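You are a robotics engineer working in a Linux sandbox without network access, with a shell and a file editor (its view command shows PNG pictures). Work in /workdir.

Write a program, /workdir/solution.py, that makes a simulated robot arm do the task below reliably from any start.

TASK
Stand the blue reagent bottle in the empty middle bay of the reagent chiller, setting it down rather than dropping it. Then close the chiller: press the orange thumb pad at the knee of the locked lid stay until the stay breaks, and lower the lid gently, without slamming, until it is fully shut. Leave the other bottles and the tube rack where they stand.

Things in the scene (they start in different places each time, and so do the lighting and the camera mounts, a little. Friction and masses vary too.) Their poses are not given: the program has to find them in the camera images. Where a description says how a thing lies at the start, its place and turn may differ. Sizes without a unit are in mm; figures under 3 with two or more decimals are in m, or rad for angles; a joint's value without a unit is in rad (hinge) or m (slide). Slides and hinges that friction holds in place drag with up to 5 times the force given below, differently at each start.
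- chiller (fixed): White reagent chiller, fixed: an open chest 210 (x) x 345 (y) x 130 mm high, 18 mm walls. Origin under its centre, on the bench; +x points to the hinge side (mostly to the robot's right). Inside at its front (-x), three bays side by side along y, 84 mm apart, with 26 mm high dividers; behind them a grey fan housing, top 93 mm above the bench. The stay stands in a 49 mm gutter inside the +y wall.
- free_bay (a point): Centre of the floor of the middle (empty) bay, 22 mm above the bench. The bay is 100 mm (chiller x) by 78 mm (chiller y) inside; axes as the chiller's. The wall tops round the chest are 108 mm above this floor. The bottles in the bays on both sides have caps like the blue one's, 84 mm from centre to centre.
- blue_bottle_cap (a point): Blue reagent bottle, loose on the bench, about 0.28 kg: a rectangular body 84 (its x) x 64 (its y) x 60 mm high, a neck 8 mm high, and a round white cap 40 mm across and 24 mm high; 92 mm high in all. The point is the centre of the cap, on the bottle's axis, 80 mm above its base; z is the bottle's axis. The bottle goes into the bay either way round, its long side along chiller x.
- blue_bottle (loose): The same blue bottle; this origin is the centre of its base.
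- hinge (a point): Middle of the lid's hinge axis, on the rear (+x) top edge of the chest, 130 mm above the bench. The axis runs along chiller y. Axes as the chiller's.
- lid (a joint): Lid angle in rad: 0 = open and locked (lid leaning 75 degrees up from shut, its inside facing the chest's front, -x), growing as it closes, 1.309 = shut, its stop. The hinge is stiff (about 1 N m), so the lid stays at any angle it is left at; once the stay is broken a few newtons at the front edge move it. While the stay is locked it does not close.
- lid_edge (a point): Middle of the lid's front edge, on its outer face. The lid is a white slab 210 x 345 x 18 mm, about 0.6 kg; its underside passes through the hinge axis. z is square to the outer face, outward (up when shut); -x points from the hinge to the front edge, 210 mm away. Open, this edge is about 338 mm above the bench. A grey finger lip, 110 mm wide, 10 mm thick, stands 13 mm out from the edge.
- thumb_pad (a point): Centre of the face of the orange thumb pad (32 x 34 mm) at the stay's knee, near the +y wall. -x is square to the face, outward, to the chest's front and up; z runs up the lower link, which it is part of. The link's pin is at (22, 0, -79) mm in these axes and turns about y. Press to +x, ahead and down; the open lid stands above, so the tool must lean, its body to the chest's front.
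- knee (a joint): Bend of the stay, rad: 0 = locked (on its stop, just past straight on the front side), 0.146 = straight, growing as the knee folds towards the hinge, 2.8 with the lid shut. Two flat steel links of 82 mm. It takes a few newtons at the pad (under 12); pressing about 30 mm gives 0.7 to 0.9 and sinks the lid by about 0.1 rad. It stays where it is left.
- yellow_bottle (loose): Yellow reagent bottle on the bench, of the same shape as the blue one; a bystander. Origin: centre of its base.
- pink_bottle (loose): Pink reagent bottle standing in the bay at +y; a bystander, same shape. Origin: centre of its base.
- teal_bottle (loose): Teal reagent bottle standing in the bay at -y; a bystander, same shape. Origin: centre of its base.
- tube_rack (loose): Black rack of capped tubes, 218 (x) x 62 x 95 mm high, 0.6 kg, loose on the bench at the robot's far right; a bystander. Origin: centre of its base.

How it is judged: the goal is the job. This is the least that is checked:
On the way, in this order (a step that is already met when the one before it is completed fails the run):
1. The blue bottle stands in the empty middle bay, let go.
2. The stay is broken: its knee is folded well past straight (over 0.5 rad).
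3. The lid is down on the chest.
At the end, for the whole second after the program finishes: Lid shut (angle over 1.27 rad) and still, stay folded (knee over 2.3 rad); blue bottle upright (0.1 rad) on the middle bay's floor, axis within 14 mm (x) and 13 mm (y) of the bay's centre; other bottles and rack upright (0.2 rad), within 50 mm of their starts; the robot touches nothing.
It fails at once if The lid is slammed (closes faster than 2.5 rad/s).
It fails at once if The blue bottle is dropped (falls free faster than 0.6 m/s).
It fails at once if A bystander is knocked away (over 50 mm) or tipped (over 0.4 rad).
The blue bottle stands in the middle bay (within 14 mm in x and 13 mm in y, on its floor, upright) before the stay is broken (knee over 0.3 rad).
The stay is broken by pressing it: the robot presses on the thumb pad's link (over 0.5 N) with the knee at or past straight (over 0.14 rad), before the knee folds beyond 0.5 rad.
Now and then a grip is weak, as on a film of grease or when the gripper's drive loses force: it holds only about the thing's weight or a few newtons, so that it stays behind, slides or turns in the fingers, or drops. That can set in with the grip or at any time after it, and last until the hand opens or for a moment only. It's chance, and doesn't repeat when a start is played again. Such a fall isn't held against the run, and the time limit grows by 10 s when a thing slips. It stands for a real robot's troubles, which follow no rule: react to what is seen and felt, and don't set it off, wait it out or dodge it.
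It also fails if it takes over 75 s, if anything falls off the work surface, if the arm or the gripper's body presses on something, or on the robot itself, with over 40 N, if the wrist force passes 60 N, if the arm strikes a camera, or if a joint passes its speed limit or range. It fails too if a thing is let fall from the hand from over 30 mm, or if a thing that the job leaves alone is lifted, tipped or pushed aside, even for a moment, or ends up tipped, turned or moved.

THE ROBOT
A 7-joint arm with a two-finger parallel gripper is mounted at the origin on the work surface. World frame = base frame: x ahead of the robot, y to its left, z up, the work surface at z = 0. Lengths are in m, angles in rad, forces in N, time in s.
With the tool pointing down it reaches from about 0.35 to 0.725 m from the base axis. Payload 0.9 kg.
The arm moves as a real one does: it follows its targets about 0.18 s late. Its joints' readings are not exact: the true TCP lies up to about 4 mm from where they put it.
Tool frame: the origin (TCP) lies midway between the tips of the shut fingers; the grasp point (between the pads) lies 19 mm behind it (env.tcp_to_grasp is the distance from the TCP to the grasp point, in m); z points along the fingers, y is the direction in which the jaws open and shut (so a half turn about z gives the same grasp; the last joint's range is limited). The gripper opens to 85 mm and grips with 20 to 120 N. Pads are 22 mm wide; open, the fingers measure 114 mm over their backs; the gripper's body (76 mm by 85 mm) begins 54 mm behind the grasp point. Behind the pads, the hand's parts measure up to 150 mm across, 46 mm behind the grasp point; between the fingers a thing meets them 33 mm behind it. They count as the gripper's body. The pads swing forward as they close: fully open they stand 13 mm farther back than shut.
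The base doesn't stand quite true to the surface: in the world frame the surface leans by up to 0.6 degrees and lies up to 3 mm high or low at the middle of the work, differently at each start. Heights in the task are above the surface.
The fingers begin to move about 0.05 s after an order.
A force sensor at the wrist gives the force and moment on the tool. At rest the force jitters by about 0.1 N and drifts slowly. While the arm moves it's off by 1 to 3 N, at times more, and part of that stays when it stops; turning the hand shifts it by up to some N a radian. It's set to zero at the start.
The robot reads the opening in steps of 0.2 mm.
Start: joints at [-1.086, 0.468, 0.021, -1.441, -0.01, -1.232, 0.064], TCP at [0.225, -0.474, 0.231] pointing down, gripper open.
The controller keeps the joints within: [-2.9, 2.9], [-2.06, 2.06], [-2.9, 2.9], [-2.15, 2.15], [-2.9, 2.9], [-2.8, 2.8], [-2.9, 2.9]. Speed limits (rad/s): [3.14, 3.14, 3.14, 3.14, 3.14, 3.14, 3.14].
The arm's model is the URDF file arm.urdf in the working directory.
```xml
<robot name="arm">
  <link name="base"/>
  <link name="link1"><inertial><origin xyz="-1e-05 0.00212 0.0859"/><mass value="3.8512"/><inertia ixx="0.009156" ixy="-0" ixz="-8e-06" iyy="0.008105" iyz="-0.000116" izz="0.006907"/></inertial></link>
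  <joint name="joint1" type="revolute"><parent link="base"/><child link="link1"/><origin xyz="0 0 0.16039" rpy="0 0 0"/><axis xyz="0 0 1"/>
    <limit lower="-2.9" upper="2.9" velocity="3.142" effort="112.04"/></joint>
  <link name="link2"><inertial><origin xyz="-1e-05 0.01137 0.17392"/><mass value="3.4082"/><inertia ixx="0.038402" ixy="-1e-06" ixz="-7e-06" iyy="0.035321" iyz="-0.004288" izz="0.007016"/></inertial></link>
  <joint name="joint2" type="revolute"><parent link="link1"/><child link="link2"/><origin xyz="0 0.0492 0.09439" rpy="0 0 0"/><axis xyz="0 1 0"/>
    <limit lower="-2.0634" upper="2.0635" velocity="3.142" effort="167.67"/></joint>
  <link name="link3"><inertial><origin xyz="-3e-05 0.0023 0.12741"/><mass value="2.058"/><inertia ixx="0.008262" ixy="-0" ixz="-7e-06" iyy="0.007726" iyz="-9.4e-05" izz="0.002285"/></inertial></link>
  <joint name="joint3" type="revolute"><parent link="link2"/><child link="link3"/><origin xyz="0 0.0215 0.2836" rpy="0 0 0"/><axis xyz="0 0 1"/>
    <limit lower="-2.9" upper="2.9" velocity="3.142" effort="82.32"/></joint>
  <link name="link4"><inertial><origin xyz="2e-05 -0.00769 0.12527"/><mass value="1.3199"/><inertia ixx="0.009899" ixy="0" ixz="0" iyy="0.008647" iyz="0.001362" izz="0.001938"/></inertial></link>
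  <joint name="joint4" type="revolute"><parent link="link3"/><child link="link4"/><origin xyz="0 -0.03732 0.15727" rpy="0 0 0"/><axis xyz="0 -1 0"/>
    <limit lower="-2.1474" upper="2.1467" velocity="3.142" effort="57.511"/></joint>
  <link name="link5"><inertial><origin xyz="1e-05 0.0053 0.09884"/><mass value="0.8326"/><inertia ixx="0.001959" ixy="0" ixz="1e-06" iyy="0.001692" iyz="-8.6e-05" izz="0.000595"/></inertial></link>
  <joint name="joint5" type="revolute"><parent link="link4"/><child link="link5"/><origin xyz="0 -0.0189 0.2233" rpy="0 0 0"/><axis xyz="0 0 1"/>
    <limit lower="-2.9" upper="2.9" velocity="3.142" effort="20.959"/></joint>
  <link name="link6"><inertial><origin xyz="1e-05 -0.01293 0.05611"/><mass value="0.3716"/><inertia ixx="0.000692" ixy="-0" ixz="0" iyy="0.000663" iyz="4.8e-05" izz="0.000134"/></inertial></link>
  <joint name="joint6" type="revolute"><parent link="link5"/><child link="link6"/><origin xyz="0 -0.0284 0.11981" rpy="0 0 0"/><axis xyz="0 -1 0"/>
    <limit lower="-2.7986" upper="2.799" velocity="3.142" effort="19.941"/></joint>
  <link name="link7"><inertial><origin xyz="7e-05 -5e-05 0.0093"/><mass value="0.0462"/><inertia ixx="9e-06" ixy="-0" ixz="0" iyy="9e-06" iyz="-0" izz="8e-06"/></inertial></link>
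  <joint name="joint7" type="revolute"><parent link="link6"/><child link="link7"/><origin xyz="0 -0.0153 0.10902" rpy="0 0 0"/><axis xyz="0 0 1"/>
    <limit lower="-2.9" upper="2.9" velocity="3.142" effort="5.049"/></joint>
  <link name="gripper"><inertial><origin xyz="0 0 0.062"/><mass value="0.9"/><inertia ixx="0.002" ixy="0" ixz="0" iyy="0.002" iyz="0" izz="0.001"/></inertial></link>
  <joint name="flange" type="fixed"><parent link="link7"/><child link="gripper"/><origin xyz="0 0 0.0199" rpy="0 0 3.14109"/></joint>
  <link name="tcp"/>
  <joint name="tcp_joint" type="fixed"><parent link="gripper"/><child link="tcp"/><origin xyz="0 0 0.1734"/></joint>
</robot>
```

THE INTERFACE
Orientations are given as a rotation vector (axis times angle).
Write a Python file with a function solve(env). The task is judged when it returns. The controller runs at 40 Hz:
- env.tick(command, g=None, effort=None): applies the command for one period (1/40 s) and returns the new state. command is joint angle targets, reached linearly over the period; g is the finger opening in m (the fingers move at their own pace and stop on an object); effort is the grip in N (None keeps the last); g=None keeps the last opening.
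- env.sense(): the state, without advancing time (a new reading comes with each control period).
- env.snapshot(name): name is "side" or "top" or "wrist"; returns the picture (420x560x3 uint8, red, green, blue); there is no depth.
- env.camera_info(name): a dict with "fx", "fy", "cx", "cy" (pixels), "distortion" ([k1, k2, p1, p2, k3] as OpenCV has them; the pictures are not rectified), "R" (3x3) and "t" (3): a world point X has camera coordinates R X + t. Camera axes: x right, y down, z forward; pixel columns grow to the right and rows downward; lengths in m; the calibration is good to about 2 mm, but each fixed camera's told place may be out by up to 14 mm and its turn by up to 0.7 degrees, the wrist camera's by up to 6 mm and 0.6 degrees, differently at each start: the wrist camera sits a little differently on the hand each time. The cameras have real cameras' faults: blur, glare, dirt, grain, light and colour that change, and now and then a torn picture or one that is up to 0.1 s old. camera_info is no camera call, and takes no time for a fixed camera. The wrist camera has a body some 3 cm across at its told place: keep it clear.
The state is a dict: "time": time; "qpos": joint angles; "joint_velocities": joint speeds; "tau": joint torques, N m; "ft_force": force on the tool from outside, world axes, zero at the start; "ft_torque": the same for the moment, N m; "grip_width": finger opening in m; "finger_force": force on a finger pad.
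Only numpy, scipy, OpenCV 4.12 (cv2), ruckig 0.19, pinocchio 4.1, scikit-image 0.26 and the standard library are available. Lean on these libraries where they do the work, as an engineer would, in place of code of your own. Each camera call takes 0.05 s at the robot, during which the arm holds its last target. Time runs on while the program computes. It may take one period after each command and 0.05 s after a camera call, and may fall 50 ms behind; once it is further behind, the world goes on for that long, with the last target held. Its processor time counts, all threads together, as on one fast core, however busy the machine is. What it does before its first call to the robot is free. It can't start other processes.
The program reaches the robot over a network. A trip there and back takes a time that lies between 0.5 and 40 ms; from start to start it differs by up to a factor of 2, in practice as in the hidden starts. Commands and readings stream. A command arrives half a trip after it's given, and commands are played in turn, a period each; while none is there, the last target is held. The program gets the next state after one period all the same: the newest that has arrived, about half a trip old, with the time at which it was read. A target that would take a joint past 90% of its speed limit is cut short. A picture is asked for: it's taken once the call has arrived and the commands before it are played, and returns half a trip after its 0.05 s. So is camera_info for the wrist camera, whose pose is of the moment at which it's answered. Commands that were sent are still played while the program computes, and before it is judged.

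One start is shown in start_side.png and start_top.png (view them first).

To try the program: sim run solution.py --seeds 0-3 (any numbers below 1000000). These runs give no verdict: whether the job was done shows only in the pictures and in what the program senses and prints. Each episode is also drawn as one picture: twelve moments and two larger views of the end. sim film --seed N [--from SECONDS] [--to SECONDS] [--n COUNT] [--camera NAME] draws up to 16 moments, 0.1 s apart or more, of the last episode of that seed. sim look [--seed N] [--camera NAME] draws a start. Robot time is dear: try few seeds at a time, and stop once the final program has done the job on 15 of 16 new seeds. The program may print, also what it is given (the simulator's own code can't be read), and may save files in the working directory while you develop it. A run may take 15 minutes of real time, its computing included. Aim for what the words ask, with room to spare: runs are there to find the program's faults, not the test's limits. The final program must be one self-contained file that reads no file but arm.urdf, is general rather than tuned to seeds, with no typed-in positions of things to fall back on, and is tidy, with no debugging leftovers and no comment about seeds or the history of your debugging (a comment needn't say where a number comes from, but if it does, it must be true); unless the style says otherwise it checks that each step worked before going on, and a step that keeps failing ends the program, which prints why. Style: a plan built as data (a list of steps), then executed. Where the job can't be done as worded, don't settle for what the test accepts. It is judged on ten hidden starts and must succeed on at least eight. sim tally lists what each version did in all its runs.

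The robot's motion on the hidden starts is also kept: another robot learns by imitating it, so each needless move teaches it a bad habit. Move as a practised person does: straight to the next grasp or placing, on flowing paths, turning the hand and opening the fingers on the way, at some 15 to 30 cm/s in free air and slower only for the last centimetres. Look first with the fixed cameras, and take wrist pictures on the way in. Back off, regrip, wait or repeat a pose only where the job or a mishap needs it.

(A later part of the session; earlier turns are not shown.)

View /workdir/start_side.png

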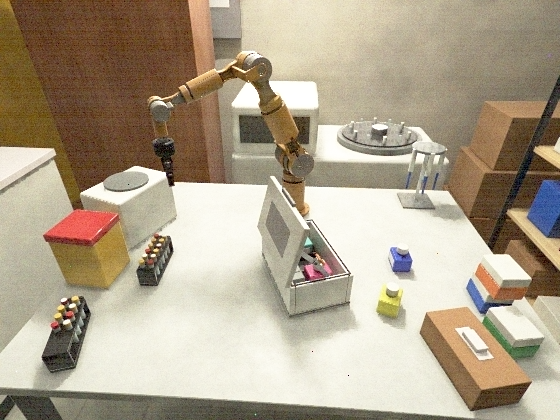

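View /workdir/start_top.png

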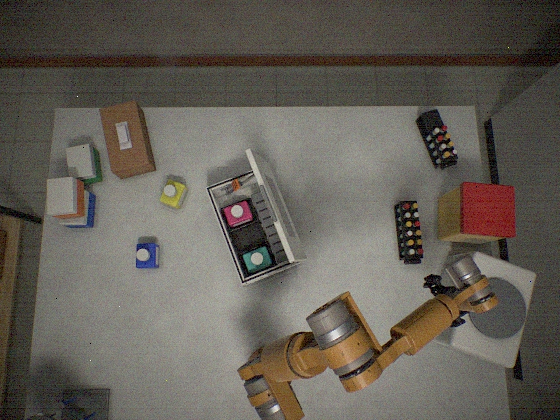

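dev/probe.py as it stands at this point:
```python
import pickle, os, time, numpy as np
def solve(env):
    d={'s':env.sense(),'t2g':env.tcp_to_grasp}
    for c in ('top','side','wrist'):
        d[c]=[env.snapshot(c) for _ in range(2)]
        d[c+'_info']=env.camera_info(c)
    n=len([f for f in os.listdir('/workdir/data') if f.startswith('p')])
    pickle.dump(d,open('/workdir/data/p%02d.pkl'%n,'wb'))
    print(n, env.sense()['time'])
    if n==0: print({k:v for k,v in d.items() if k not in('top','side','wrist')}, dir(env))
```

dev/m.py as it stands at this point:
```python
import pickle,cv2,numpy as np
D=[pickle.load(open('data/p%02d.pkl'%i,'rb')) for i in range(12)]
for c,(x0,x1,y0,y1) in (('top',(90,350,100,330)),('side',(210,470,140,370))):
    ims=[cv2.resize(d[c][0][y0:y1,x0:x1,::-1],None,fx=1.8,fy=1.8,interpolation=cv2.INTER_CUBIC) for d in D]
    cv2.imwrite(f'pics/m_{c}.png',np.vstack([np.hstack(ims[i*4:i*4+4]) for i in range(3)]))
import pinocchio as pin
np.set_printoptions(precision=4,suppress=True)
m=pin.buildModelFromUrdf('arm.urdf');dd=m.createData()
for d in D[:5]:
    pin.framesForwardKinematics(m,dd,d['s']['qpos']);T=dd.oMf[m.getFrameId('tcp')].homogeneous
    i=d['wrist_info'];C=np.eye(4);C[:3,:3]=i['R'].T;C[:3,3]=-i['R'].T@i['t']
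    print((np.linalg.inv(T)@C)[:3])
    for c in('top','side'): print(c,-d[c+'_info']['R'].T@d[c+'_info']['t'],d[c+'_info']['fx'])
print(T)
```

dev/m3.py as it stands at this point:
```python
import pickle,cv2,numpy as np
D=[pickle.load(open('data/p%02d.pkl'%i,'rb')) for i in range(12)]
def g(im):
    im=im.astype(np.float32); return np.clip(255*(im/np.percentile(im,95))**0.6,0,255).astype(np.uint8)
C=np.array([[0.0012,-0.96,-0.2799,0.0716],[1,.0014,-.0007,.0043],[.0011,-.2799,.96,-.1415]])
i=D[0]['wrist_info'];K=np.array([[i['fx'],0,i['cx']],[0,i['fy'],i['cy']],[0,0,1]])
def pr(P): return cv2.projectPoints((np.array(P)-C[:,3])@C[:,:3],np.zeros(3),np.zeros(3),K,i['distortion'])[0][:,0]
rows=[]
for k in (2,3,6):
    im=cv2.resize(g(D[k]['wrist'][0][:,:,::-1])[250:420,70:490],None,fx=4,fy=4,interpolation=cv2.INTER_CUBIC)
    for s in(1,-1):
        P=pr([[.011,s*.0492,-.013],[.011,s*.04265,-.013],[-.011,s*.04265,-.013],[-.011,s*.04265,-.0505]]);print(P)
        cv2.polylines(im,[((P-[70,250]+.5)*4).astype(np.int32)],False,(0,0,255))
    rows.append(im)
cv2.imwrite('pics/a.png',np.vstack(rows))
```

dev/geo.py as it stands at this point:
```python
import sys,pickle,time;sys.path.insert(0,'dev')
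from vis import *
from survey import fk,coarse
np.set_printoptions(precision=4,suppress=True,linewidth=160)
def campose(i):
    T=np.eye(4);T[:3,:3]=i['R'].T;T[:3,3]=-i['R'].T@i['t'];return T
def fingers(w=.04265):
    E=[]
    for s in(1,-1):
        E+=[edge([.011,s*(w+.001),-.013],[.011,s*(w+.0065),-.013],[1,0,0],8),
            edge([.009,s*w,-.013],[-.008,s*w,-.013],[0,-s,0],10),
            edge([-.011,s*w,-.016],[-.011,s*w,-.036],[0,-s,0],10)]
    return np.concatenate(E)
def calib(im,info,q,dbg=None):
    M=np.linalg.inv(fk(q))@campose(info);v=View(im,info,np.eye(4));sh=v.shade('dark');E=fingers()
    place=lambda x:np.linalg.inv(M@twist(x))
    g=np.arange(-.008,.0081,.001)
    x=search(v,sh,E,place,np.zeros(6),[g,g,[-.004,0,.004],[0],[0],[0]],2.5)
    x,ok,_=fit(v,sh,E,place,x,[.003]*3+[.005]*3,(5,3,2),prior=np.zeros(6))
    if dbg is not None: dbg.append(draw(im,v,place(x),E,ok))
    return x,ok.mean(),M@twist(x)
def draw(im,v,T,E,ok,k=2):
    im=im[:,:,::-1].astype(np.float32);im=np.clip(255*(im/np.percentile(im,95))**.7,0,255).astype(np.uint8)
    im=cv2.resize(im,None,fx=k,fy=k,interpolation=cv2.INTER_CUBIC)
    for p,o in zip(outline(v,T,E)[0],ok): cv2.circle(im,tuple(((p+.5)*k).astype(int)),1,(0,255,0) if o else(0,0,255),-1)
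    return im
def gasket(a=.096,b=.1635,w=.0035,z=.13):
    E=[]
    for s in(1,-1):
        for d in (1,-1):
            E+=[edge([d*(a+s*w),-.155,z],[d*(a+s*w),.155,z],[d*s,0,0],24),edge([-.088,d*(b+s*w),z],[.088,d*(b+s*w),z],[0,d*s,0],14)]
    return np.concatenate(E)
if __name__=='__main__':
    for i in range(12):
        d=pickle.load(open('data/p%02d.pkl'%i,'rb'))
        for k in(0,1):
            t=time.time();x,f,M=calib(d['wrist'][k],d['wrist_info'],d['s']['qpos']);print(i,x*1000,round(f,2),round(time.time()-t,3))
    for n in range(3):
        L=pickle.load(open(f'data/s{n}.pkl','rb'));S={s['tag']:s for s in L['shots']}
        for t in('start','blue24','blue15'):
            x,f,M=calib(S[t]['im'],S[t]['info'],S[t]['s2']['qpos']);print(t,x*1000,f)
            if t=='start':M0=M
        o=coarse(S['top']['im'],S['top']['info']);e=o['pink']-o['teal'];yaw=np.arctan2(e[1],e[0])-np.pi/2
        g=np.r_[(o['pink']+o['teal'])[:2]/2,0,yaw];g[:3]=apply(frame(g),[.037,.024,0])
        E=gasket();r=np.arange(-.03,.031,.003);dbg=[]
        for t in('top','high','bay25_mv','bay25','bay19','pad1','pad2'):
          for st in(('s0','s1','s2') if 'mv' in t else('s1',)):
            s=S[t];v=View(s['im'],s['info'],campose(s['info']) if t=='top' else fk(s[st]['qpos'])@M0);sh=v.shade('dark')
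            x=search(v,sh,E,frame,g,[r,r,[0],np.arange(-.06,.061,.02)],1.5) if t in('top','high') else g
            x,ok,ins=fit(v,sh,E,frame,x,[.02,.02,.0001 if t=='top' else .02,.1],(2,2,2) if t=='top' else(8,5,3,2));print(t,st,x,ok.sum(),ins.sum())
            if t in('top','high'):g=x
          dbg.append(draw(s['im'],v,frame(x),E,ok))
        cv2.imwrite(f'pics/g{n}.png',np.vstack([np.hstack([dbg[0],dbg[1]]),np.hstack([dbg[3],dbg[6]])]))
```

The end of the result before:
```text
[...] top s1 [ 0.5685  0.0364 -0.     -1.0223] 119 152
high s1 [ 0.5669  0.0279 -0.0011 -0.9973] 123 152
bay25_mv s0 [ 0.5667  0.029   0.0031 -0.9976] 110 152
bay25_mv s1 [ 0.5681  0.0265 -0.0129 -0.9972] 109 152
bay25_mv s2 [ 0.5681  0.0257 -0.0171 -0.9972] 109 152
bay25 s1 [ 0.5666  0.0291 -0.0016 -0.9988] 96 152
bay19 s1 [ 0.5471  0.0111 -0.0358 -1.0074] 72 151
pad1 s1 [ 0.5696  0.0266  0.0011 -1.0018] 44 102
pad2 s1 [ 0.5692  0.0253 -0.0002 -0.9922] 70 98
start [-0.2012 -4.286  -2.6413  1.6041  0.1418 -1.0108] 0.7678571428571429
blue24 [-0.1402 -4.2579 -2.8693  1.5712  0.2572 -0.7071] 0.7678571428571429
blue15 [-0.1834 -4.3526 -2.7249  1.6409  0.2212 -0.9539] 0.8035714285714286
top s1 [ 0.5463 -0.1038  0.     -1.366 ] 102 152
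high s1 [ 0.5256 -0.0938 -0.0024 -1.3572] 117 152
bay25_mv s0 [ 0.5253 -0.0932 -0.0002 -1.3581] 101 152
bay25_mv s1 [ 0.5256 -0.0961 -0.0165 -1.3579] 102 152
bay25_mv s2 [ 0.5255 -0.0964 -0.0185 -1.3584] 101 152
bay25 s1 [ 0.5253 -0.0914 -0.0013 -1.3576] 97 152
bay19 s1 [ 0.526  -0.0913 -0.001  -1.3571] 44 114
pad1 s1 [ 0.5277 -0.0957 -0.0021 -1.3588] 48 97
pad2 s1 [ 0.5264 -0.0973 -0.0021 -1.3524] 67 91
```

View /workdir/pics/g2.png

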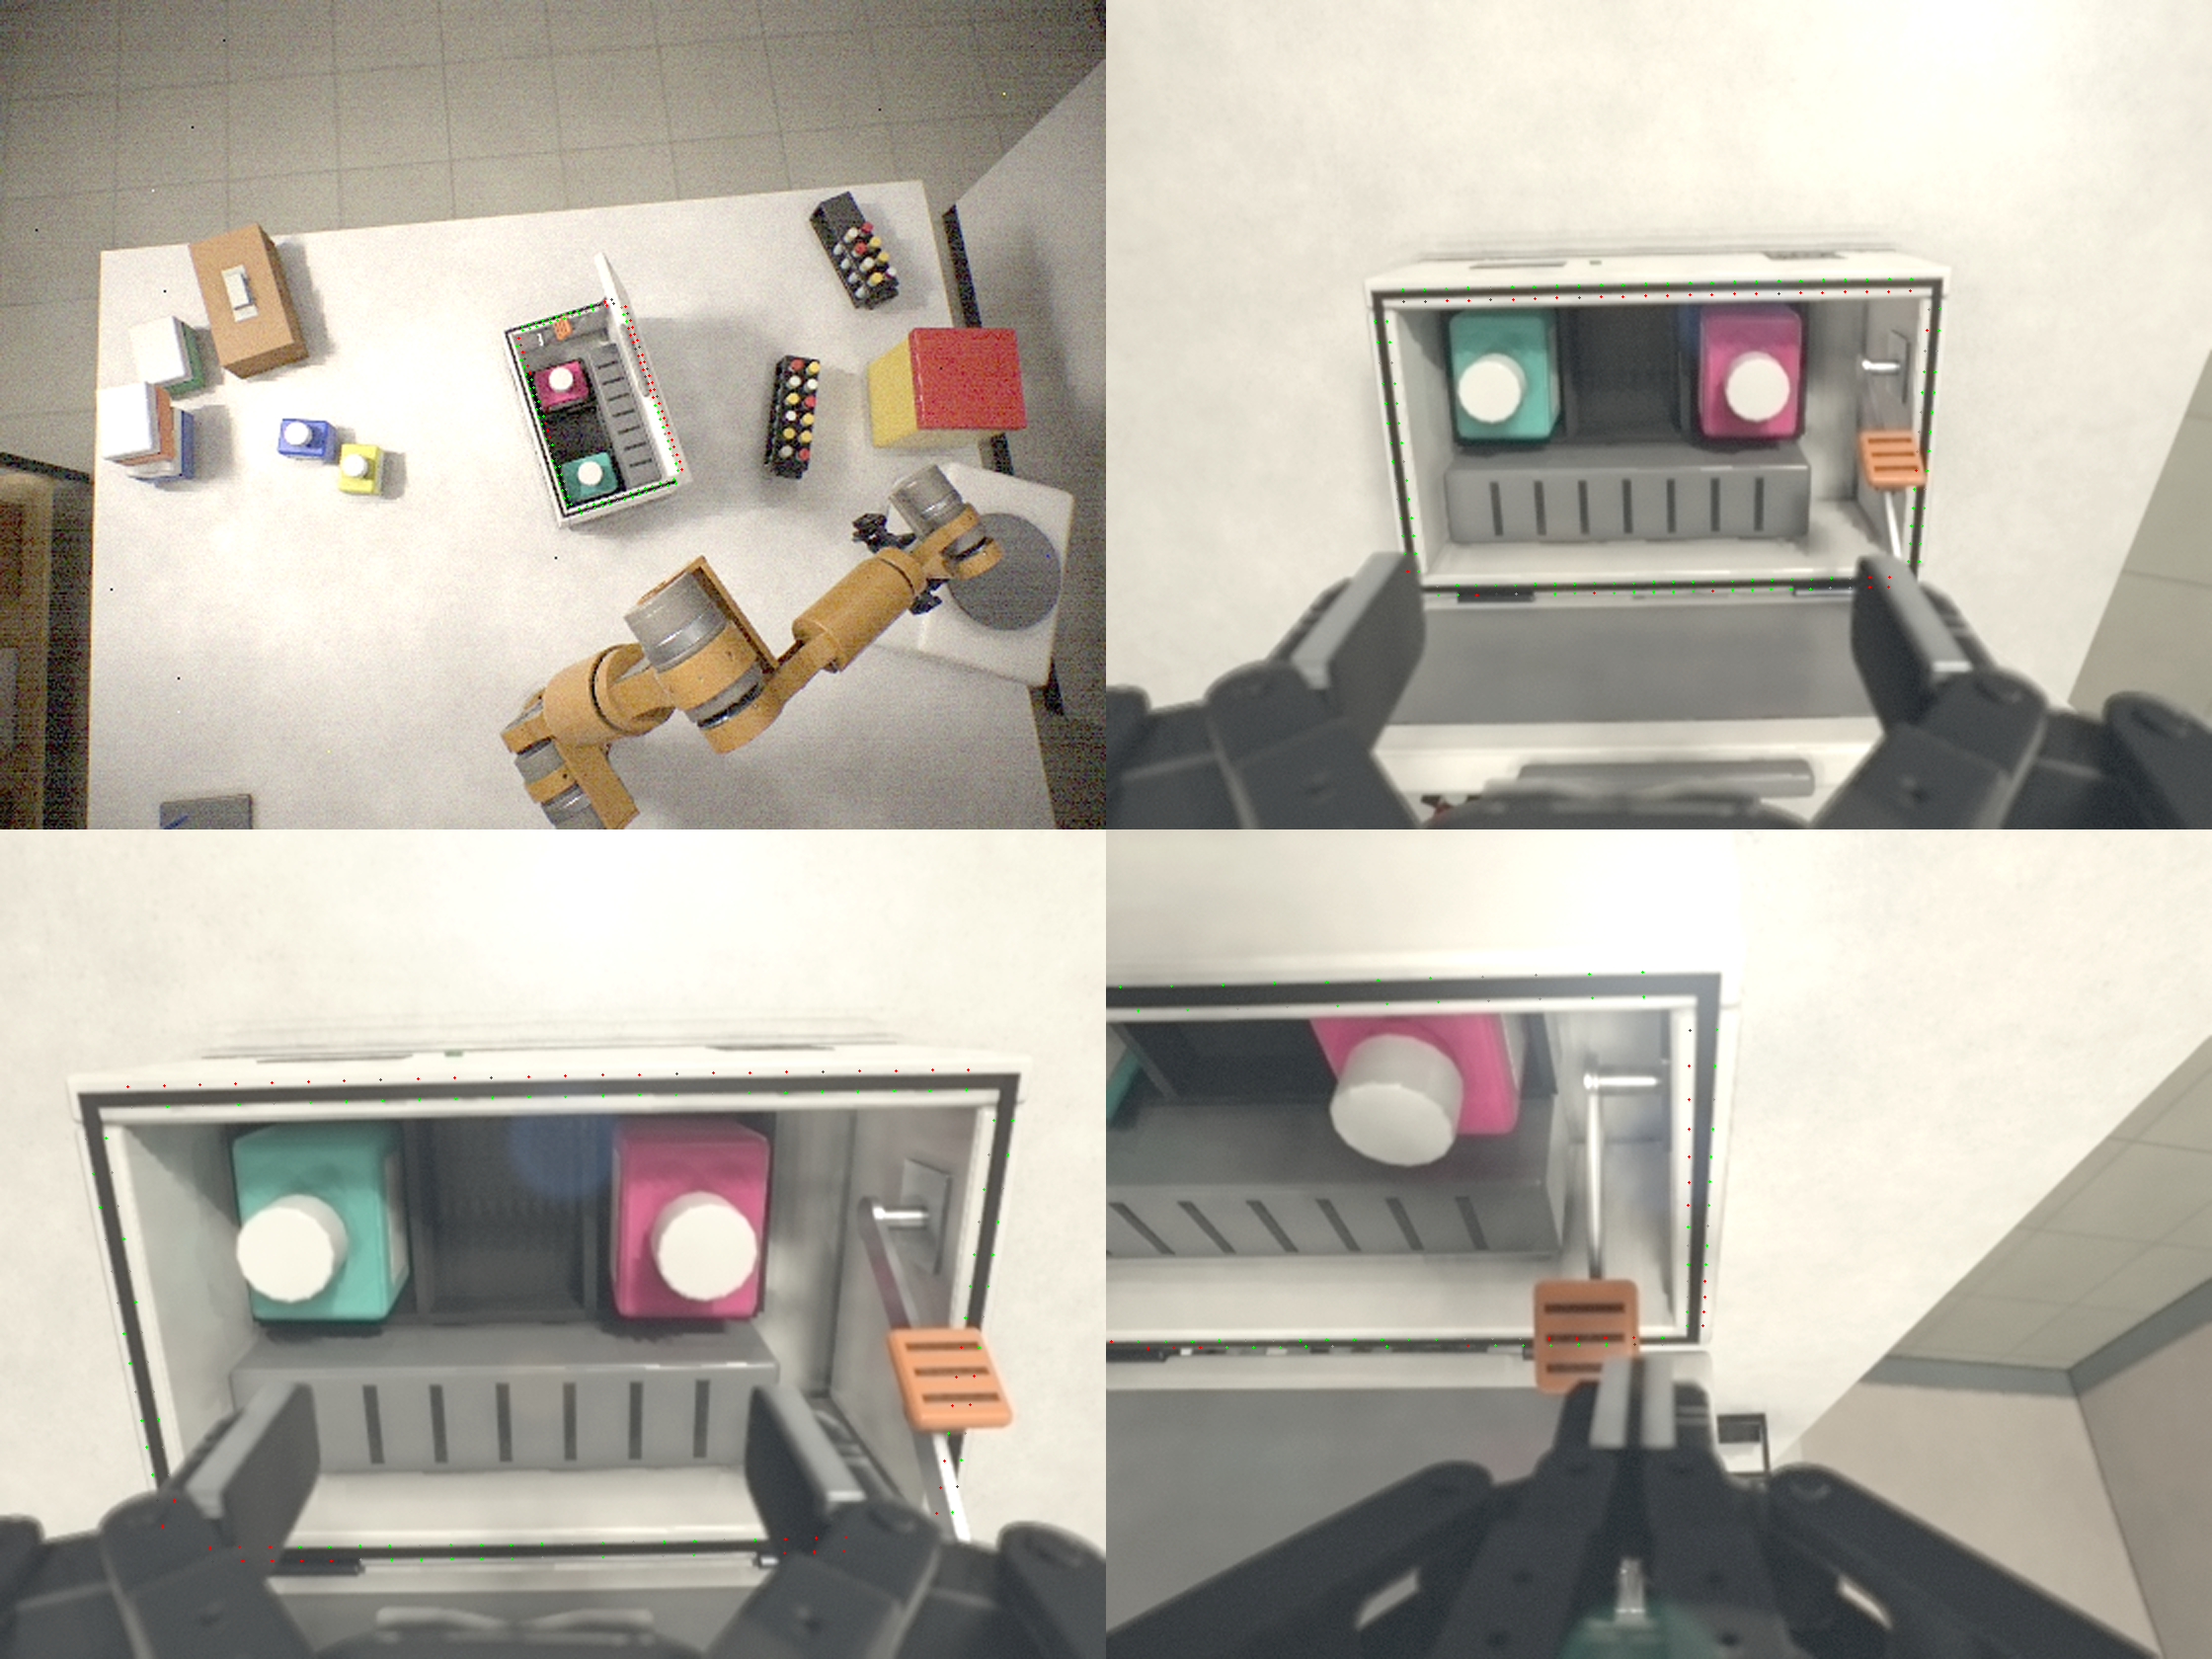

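```bash
cd /workdir; cat > dev/geo2.py <<'E'
import sys;sys.path.insert(0,'dev')
from geo import *
from scipy.optimize import least_squares
def offs(v,sh,T,E,reach=4):
    uv,n=outline(v,T,E);s=np.arange(-reach-1,reach+1.01,.125);p=sample(sh,uv[:,None]+s[:,None]*n[:,None]);f=p[:,:-16]-p[:,16:]
    return s[f.argmax(1)+8]
O=[];dbg=[]
for i in range(12):
    d=pickle.load(open('data/p%02d.pkl'%i,'rb'))
    x,f,M=calib(d['wrist'][0],d['wrist_info'],d['s']['qpos'],dbg);v=View(d['wrist'][0],d['wrist_info'],np.eye(4))
    O.append(offs(v,v.shade('dark'),np.linalg.inv(M),fingers()))
print(np.median(O,0).reshape(2,-1))
cv2.imwrite('pics/a.png',np.vstack([d[500:,160:960] for d in dbg[:4]]))
G=[(.4944,-.124,0,-1.37),(.5669,.028,0,-.997),(.5256,-.093,0,-1.357)]
for n in range(3):
    L=pickle.load(open(f'data/s{n}.pkl','rb'));S={s['tag']:s for s in L['shots']}
    M0=calib(S['start']['im'],S['start']['info'],S['start']['s2']['qpos'])[2]
    E=gasket(w=.0029);V={}
    for t in('high','bay25','pad1','pad2'):
        s=S[t];v=View(s['im'],s['info'],fk(s['s1']['qpos'])@M0);sh=v.shade('dark');pl=lambda x:frame(G[n])@twist(x)
        x,ok,ins=fit(v,sh,E,pl,np.zeros(6),[.01]*3+[.01,.01,.05],(8,5,3,2));print(t,x,ok.sum())
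        o=offs(v,sh,pl(x),E);print('   ',np.array([np.median(a) for a in np.split(o,np.cumsum([24,14]*4)[:-1])]))
        v.pose=np.linalg.inv(pl(x))@v.pose;V[t]=v
    # pad: rectangle with free pose
    P=np.concatenate([edge([0,s*.016,-.012],[0,s*.016,.012],[0,s,0],8) for s in(1,-1)]+[edge([0,-.012,s*.017],[0,.012,s*.017],[0,0,s],8) for s in(1,-1)])
    for t in('high','bay25'):
        v=V[t];m=(v.shade('orange')>.2).astype(np.uint8);k,l,st,c=cv2.connectedComponentsWithStats(m);i=1+st[1:,4].argmax()
        (cx,cy),_,_=cv2.minAreaRect(np.argwhere(l==i)[:,::-1].astype(np.float32));print(t,'pad ray',v.onto([cx,cy],.15),v.onto([cx,cy],.17))
    if n==2:
        for nm,obs in dict(pad={'bay25':(1445/3,643/3+60),'pad2':(728/3,(1612-1020)/3+60)},pin={'bay25':(1322/3,402/3+60),'pad2':(738/3,(1222-1020)/3+60)},
             cap={'bay25':(1074/3,462/3+60),'pad2':(436/3,(1286-1020)/3+60)}, s0={'bay25':(1432/3,605/3+60),'pad2':(728/3,(1567-1020)/3+60)},s2={'bay25':(1459/3,683/3+60),'pad2':(728/3,(1658-1020)/3+60)}).items():
            r=least_squares(lambda p:np.concatenate([V[t].project(p)-np.array(u)+1/3 for t,u in obs.items()]),[0,.1,.15]);print(nm,r.x,r.fun)
        print('dividers',V['bay25'].onto(np.array([[638,500],[899,500],[760,562],[760,556]])/3+[0,60]-1/3,.048))
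    for t in('high','bay25'):
      for c in('pink','teal'):
        v=V[t];m=(v.shade(c)>.15).astype(np.uint8);k,l,st,_=cv2.connectedComponentsWithStats(m);i=1+st[1:,4].argmax()
        Q=v.onto(np.argwhere(l==i)[:,::-1],.082);print(t,c,'rear x',np.percentile(Q[:,0],99.8)-.042,'y',Q[:,1].max()-.032 if c=='pink' else Q[:,1].min()+.032)
L=pickle.load(open('data/s0.pkl','rb'));T=L['ticks']
for k in range(0,60,4): print(round(T[k][1]['time'],3),fk(T[k][0])[:3,3],fk(T[k][1]['qpos'])[:3,3],T[k][1]['ft_force'])
print(np.array([T[k][1]['ft_force'] for k in range(0,len(T),20)]).T.round(1))
for k in (160,215,265,300,345): print(fk(T[k][0])[:3,3]-fk(T[k][1]['qpos'])[:3,3],T[k][0])
E
python dev/geo2.py
```

View /workdir/pics/a.png

```text
[[-1.5    -1.3125 -1.     -0.375  -0.25    0.125   0.125   0.125   0.1875  0.125   0.25    0.      0.125   0.25   -0.125  -0.1875  0.125  -0.1875 -1.9375
  -2.     -2.125  -2.1875 -2.     -2.25   -2.0625 -1.9375 -1.875  -1.375 ]
 [-2.6875 -2.3125 -2.5625 -0.875  -0.4375  0.     -0.0625  0.0625  0.     -0.0625  0.375   0.      0.1875  0.125   0.0625  0.1875  0.125  -0.25   -1.625
  -1.625  -1.5625 -1.5    -1.6875 -1.5625 -1.6875 -1.8125 -1.625  -1.625 ]]
high [-0.0008 -0.0001  0.0014 -0.0041  0.0006 -0.0049] 144
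    [-0.25   -0.375  -0.6875 -0.25   -0.25   -0.375  -0.625  -0.25  ]
bay25 [-0.0021  0.0019  0.0012 -0.0089  0.0056 -0.0078] 119
    [-0.1875 -0.1875 -0.625   0.0625  0.125  -0.25   -0.625  -0.125 ]
pad1 [ 0.0024  0.0026  0.0039 -0.0106 -0.0015 -0.0115] 78
    [ 0.625  -0.5625  0.0625 -2.125   0.1875 -0.8125 -0.5    -0.5   ]
pad2 [ 0.002   0.0014  0.0044 -0.0149 -0.0002 -0.02  ] 77
    [ 0.5    -0.5625  0.25   -0.375   0.3125 -0.5    -0.3125 -1.    ]
high pad ray [[0.0045 0.1378 0.15  ]] [[-0.0027  0.1312  0.17  ]]
bay25 pad ray [[-0.0002  0.1452  0.15  ]] [[-0.0096  0.1329  0.17  ]]
high pink rear x -0.023637108095996912 y 0.06537711442903472
high teal rear x -0.027402659800301467 y -0.10998596403897423
bay25 pink rear x -0.025461555642127206 y 0.06228135549662091
bay25 teal rear x -0.028847811742070427 y -0.1058271766022163
high [-0.0001 -0.0004 -0.0013 -0.0034 -0.001  -0.0082] 142
    [-0.375  -0.5    -0.375  -0.375  -0.4375 -0.3125 -0.4375 -0.3125]
bay25 [-0.0013  0.     -0.0016 -0.0086  0.0015 -0.0102] 117
    [-0.25    0.25   -0.375   0.0625  0.     -0.25   -0.375   0.25  ]
pad1 [ 0.0019  0.0011  0.0012 -0.0025 -0.0009 -0.0097] 72
    [ 1.9375 -0.8125  0.125  -1.375   0.125  -0.3125 -0.25   -1.375 ]
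pad2 [ 0.002  -0.0013  0.0007 -0.0152  0.0016 -0.0158] 87
    [ 0.4375 -0.5625  0.125  -1.125   0.1875 -0.25    0.     -2.1875]
high pad ray [[-0.2351  0.2512  0.15  ]] [[-0.2317  0.2385  0.17  ]]
bay25 pad ray [[0.0101 0.1473 0.15  ]] [[-0.0018  0.1341  0.17  ]]
high pink rear x -0.029485477236514318 y 0.06406588259123909
high teal rear x -0.030100654600526834 y -0.11192436056014865
bay25 pink rear x -0.029690075854575487 y 0.061142464116779205
bay25 teal rear x -0.02865154095007385 y -0.10976234831663007
high [-0.0009 -0.0001 -0.0012 -0.      0.0034  0.0005] 143
    [-0.3125 -0.125  -0.5    -0.125  -0.125  -0.3125 -0.4375 -0.1875]
bay25 [-0.002   0.0001 -0.0015 -0.001   0.0084 -0.0007] 121
    [ 0.0625  0.125  -0.25    0.3125  0.125   0.125  -0.375   0.1875]
pad1 [ 0.0024  0.0003 -0.0016 -0.0017 -0.0007 -0.0026] 72
    [ 0.3125 -0.25    0.     -2.125   0.0625 -0.25   -0.375  -2.0625]
pad2 [ 0.0032 -0.0005 -0.0018 -0.0046  0.0015 -0.0045] 77
    [ 4.     -0.3125  0.125  -2.625   0.125  -0.3125  0.8125 -2.25  ]
high pad ray [[0.0045 0.1373 0.15  ]] [[-0.0029  0.1308  0.17  ]]
bay25 pad ray [[0.0078 0.1446 0.15  ]] [[-0.0025  0.133   0.17  ]]
pad [-0.0102  0.1274  0.1817] [ 0.2333  0.1765 -0.216  -0.2197]
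pin [-0.0428  0.1288  0.1071] [ 0.4736  0.4406 -0.3742 -0.3671]
cap [-0.0299  0.0616  0.1122] [-0.3992 -0.4199  0.34    0.3206]
s0 [-0.0155  0.1275  0.1746] [ 0.2754  0.2139 -0.2488 -0.2516]
s2 [-0.0049  0.1272  0.1892] [ 0.2499  0.1838 -0.2375 -0.2432]
dividers [[ 0.0007 -0.0654  0.048 ]
 [ 0.0023  0.0192  0.048 ]
 [ 0.0229 -0.0267  0.048 ]
 [ 0.0208 -0.0266  0.048 ]]
high pink rear x -0.027255497508340054 y 0.06561523253154844
high teal rear x -0.028208593582102977 y -0.10851197648535152
bay25 pink rear x -0.029599597983264943 y 0.06310168684447909
bay25 teal rear x -0.030392967766088453 y -0.10576871584381678
0.233 [ 0.225  -0.4739  0.2309] [ 0.225  -0.4743  0.2309] [-0.0573 -0.0572 -0.0408]
0.333 [ 0.2273 -0.47    0.2351] [ 0.225  -0.4743  0.2312] [-0.1898  0.081  -0.0935]
0.433 [ 0.2324 -0.4616  0.2443] [ 0.2254 -0.4739  0.2334] [-0.3472 -0.9522  0.0413]
0.533 [ 0.2397 -0.4495  0.2575] [ 0.2284 -0.469   0.2395] [-0.8072  0.3285 -2.518 ]
0.633 [ 0.2488 -0.4345  0.2738] [ 0.2345 -0.4593  0.2491] [-1.3377  1.1239 -1.345 ]
0.733 [ 0.2592 -0.4173  0.2924] [ 0.2425 -0.4463  0.2625] [-2.3938 -1.5415 -0.2921]
0.833 [ 0.2703 -0.3989  0.3125] [ 0.2513 -0.4303  0.278 ] [-3.1696 -1.3105 -0.017 ]
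0.933 [ 0.2817 -0.3799  0.3331] [ 0.2612 -0.4126  0.2956] [-1.5107 -0.7816 -2.4668]
1.033 [ 0.293  -0.3613  0.3534] [ 0.2723 -0.3946  0.3155] [-0.8565  1.2546  1.4537]
1.133 [ 0.3036 -0.3437  0.3725] [ 0.2836 -0.3762  0.3357] [-0.6141  1.1348 -0.4349]
1.233 [ 0.313  -0.3281  0.3895] [ 0.2946 -0.3581  0.3555] [-1.7047  0.8464 -0.1934]
1.333 [ 0.3208 -0.3152  0.4035] [ 0.3048 -0.3412  0.3739] [-4.1994  0.3729 -0.5502]
1.433 [ 0.3265 -0.3058  0.4137] [ 0.3137 -0.3263  0.3901] [-1.5259 -1.5479 -0.5511]
1.533 [ 0.3296 -0.3007  0.4193] [ 0.3209 -0.3142  0.4033] [-3.3339  0.8596 -0.4083]
1.633 [ 0.3302 -0.2997  0.42  ] [ 0.3259 -0.3059  0.4125] [-2.1376 -0.04    1.566 ]
[[-0.1 -2.4 -1.7 -2.  -3.6 -2.8 -3.  -3.1 -2.1 -1.9 -3.4 -1.9 -3.6 -2.5 -1.4 -2.1 -2.2 -2.1 -2.3 -6.4 -2.5 -5.3 -3.8 -4.  -3.4]
 [-0.1 -1.5  0.8  0.2 -0.7 -1.2 -5.5 -6.1 -6.8 -6.2 -4.9 -6.  -6.3 -6.2 -5.7 -5.4 -8.5 -5.7 -6.4 -3.  -5.8 -2.5 -1.7  0.  -2. ]
 [-0.  -0.3 -0.2 -0.   0.5 -2.3 -0.7  0.2  0.2 -0.2 -2.4  0.2 -1.3  0.1 -1.7  0.6  0.2  1.8  1.7  2.4  2.  -0.2 -0.3 -0.9 -0.2]]
[ 0.0013  0.0009 -0.0012] [-0.2842  0.278   0.3327 -1.1645 -0.0907 -1.713  -1.6937]
[-0.0004 -0.     -0.0018] [-0.2362  0.358   0.1637 -1.5507 -0.0605 -1.2378 -1.7802]
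[0.0172 0.0051 0.0065] [-0.1695  0.4479  0.0999 -1.5878 -0.0887 -1.1012 -1.7571]
[ 0.0023 -0.0008  0.0025] [ 0.072   0.6723  0.0804 -1.1386 -0.3597 -1.3434 -1.4986]
[-0.0003 -0.0001 -0.0007] [ 0.3237  0.7622 -0.0997 -1.2733 -0.6623 -1.2663 -1.2118]
```

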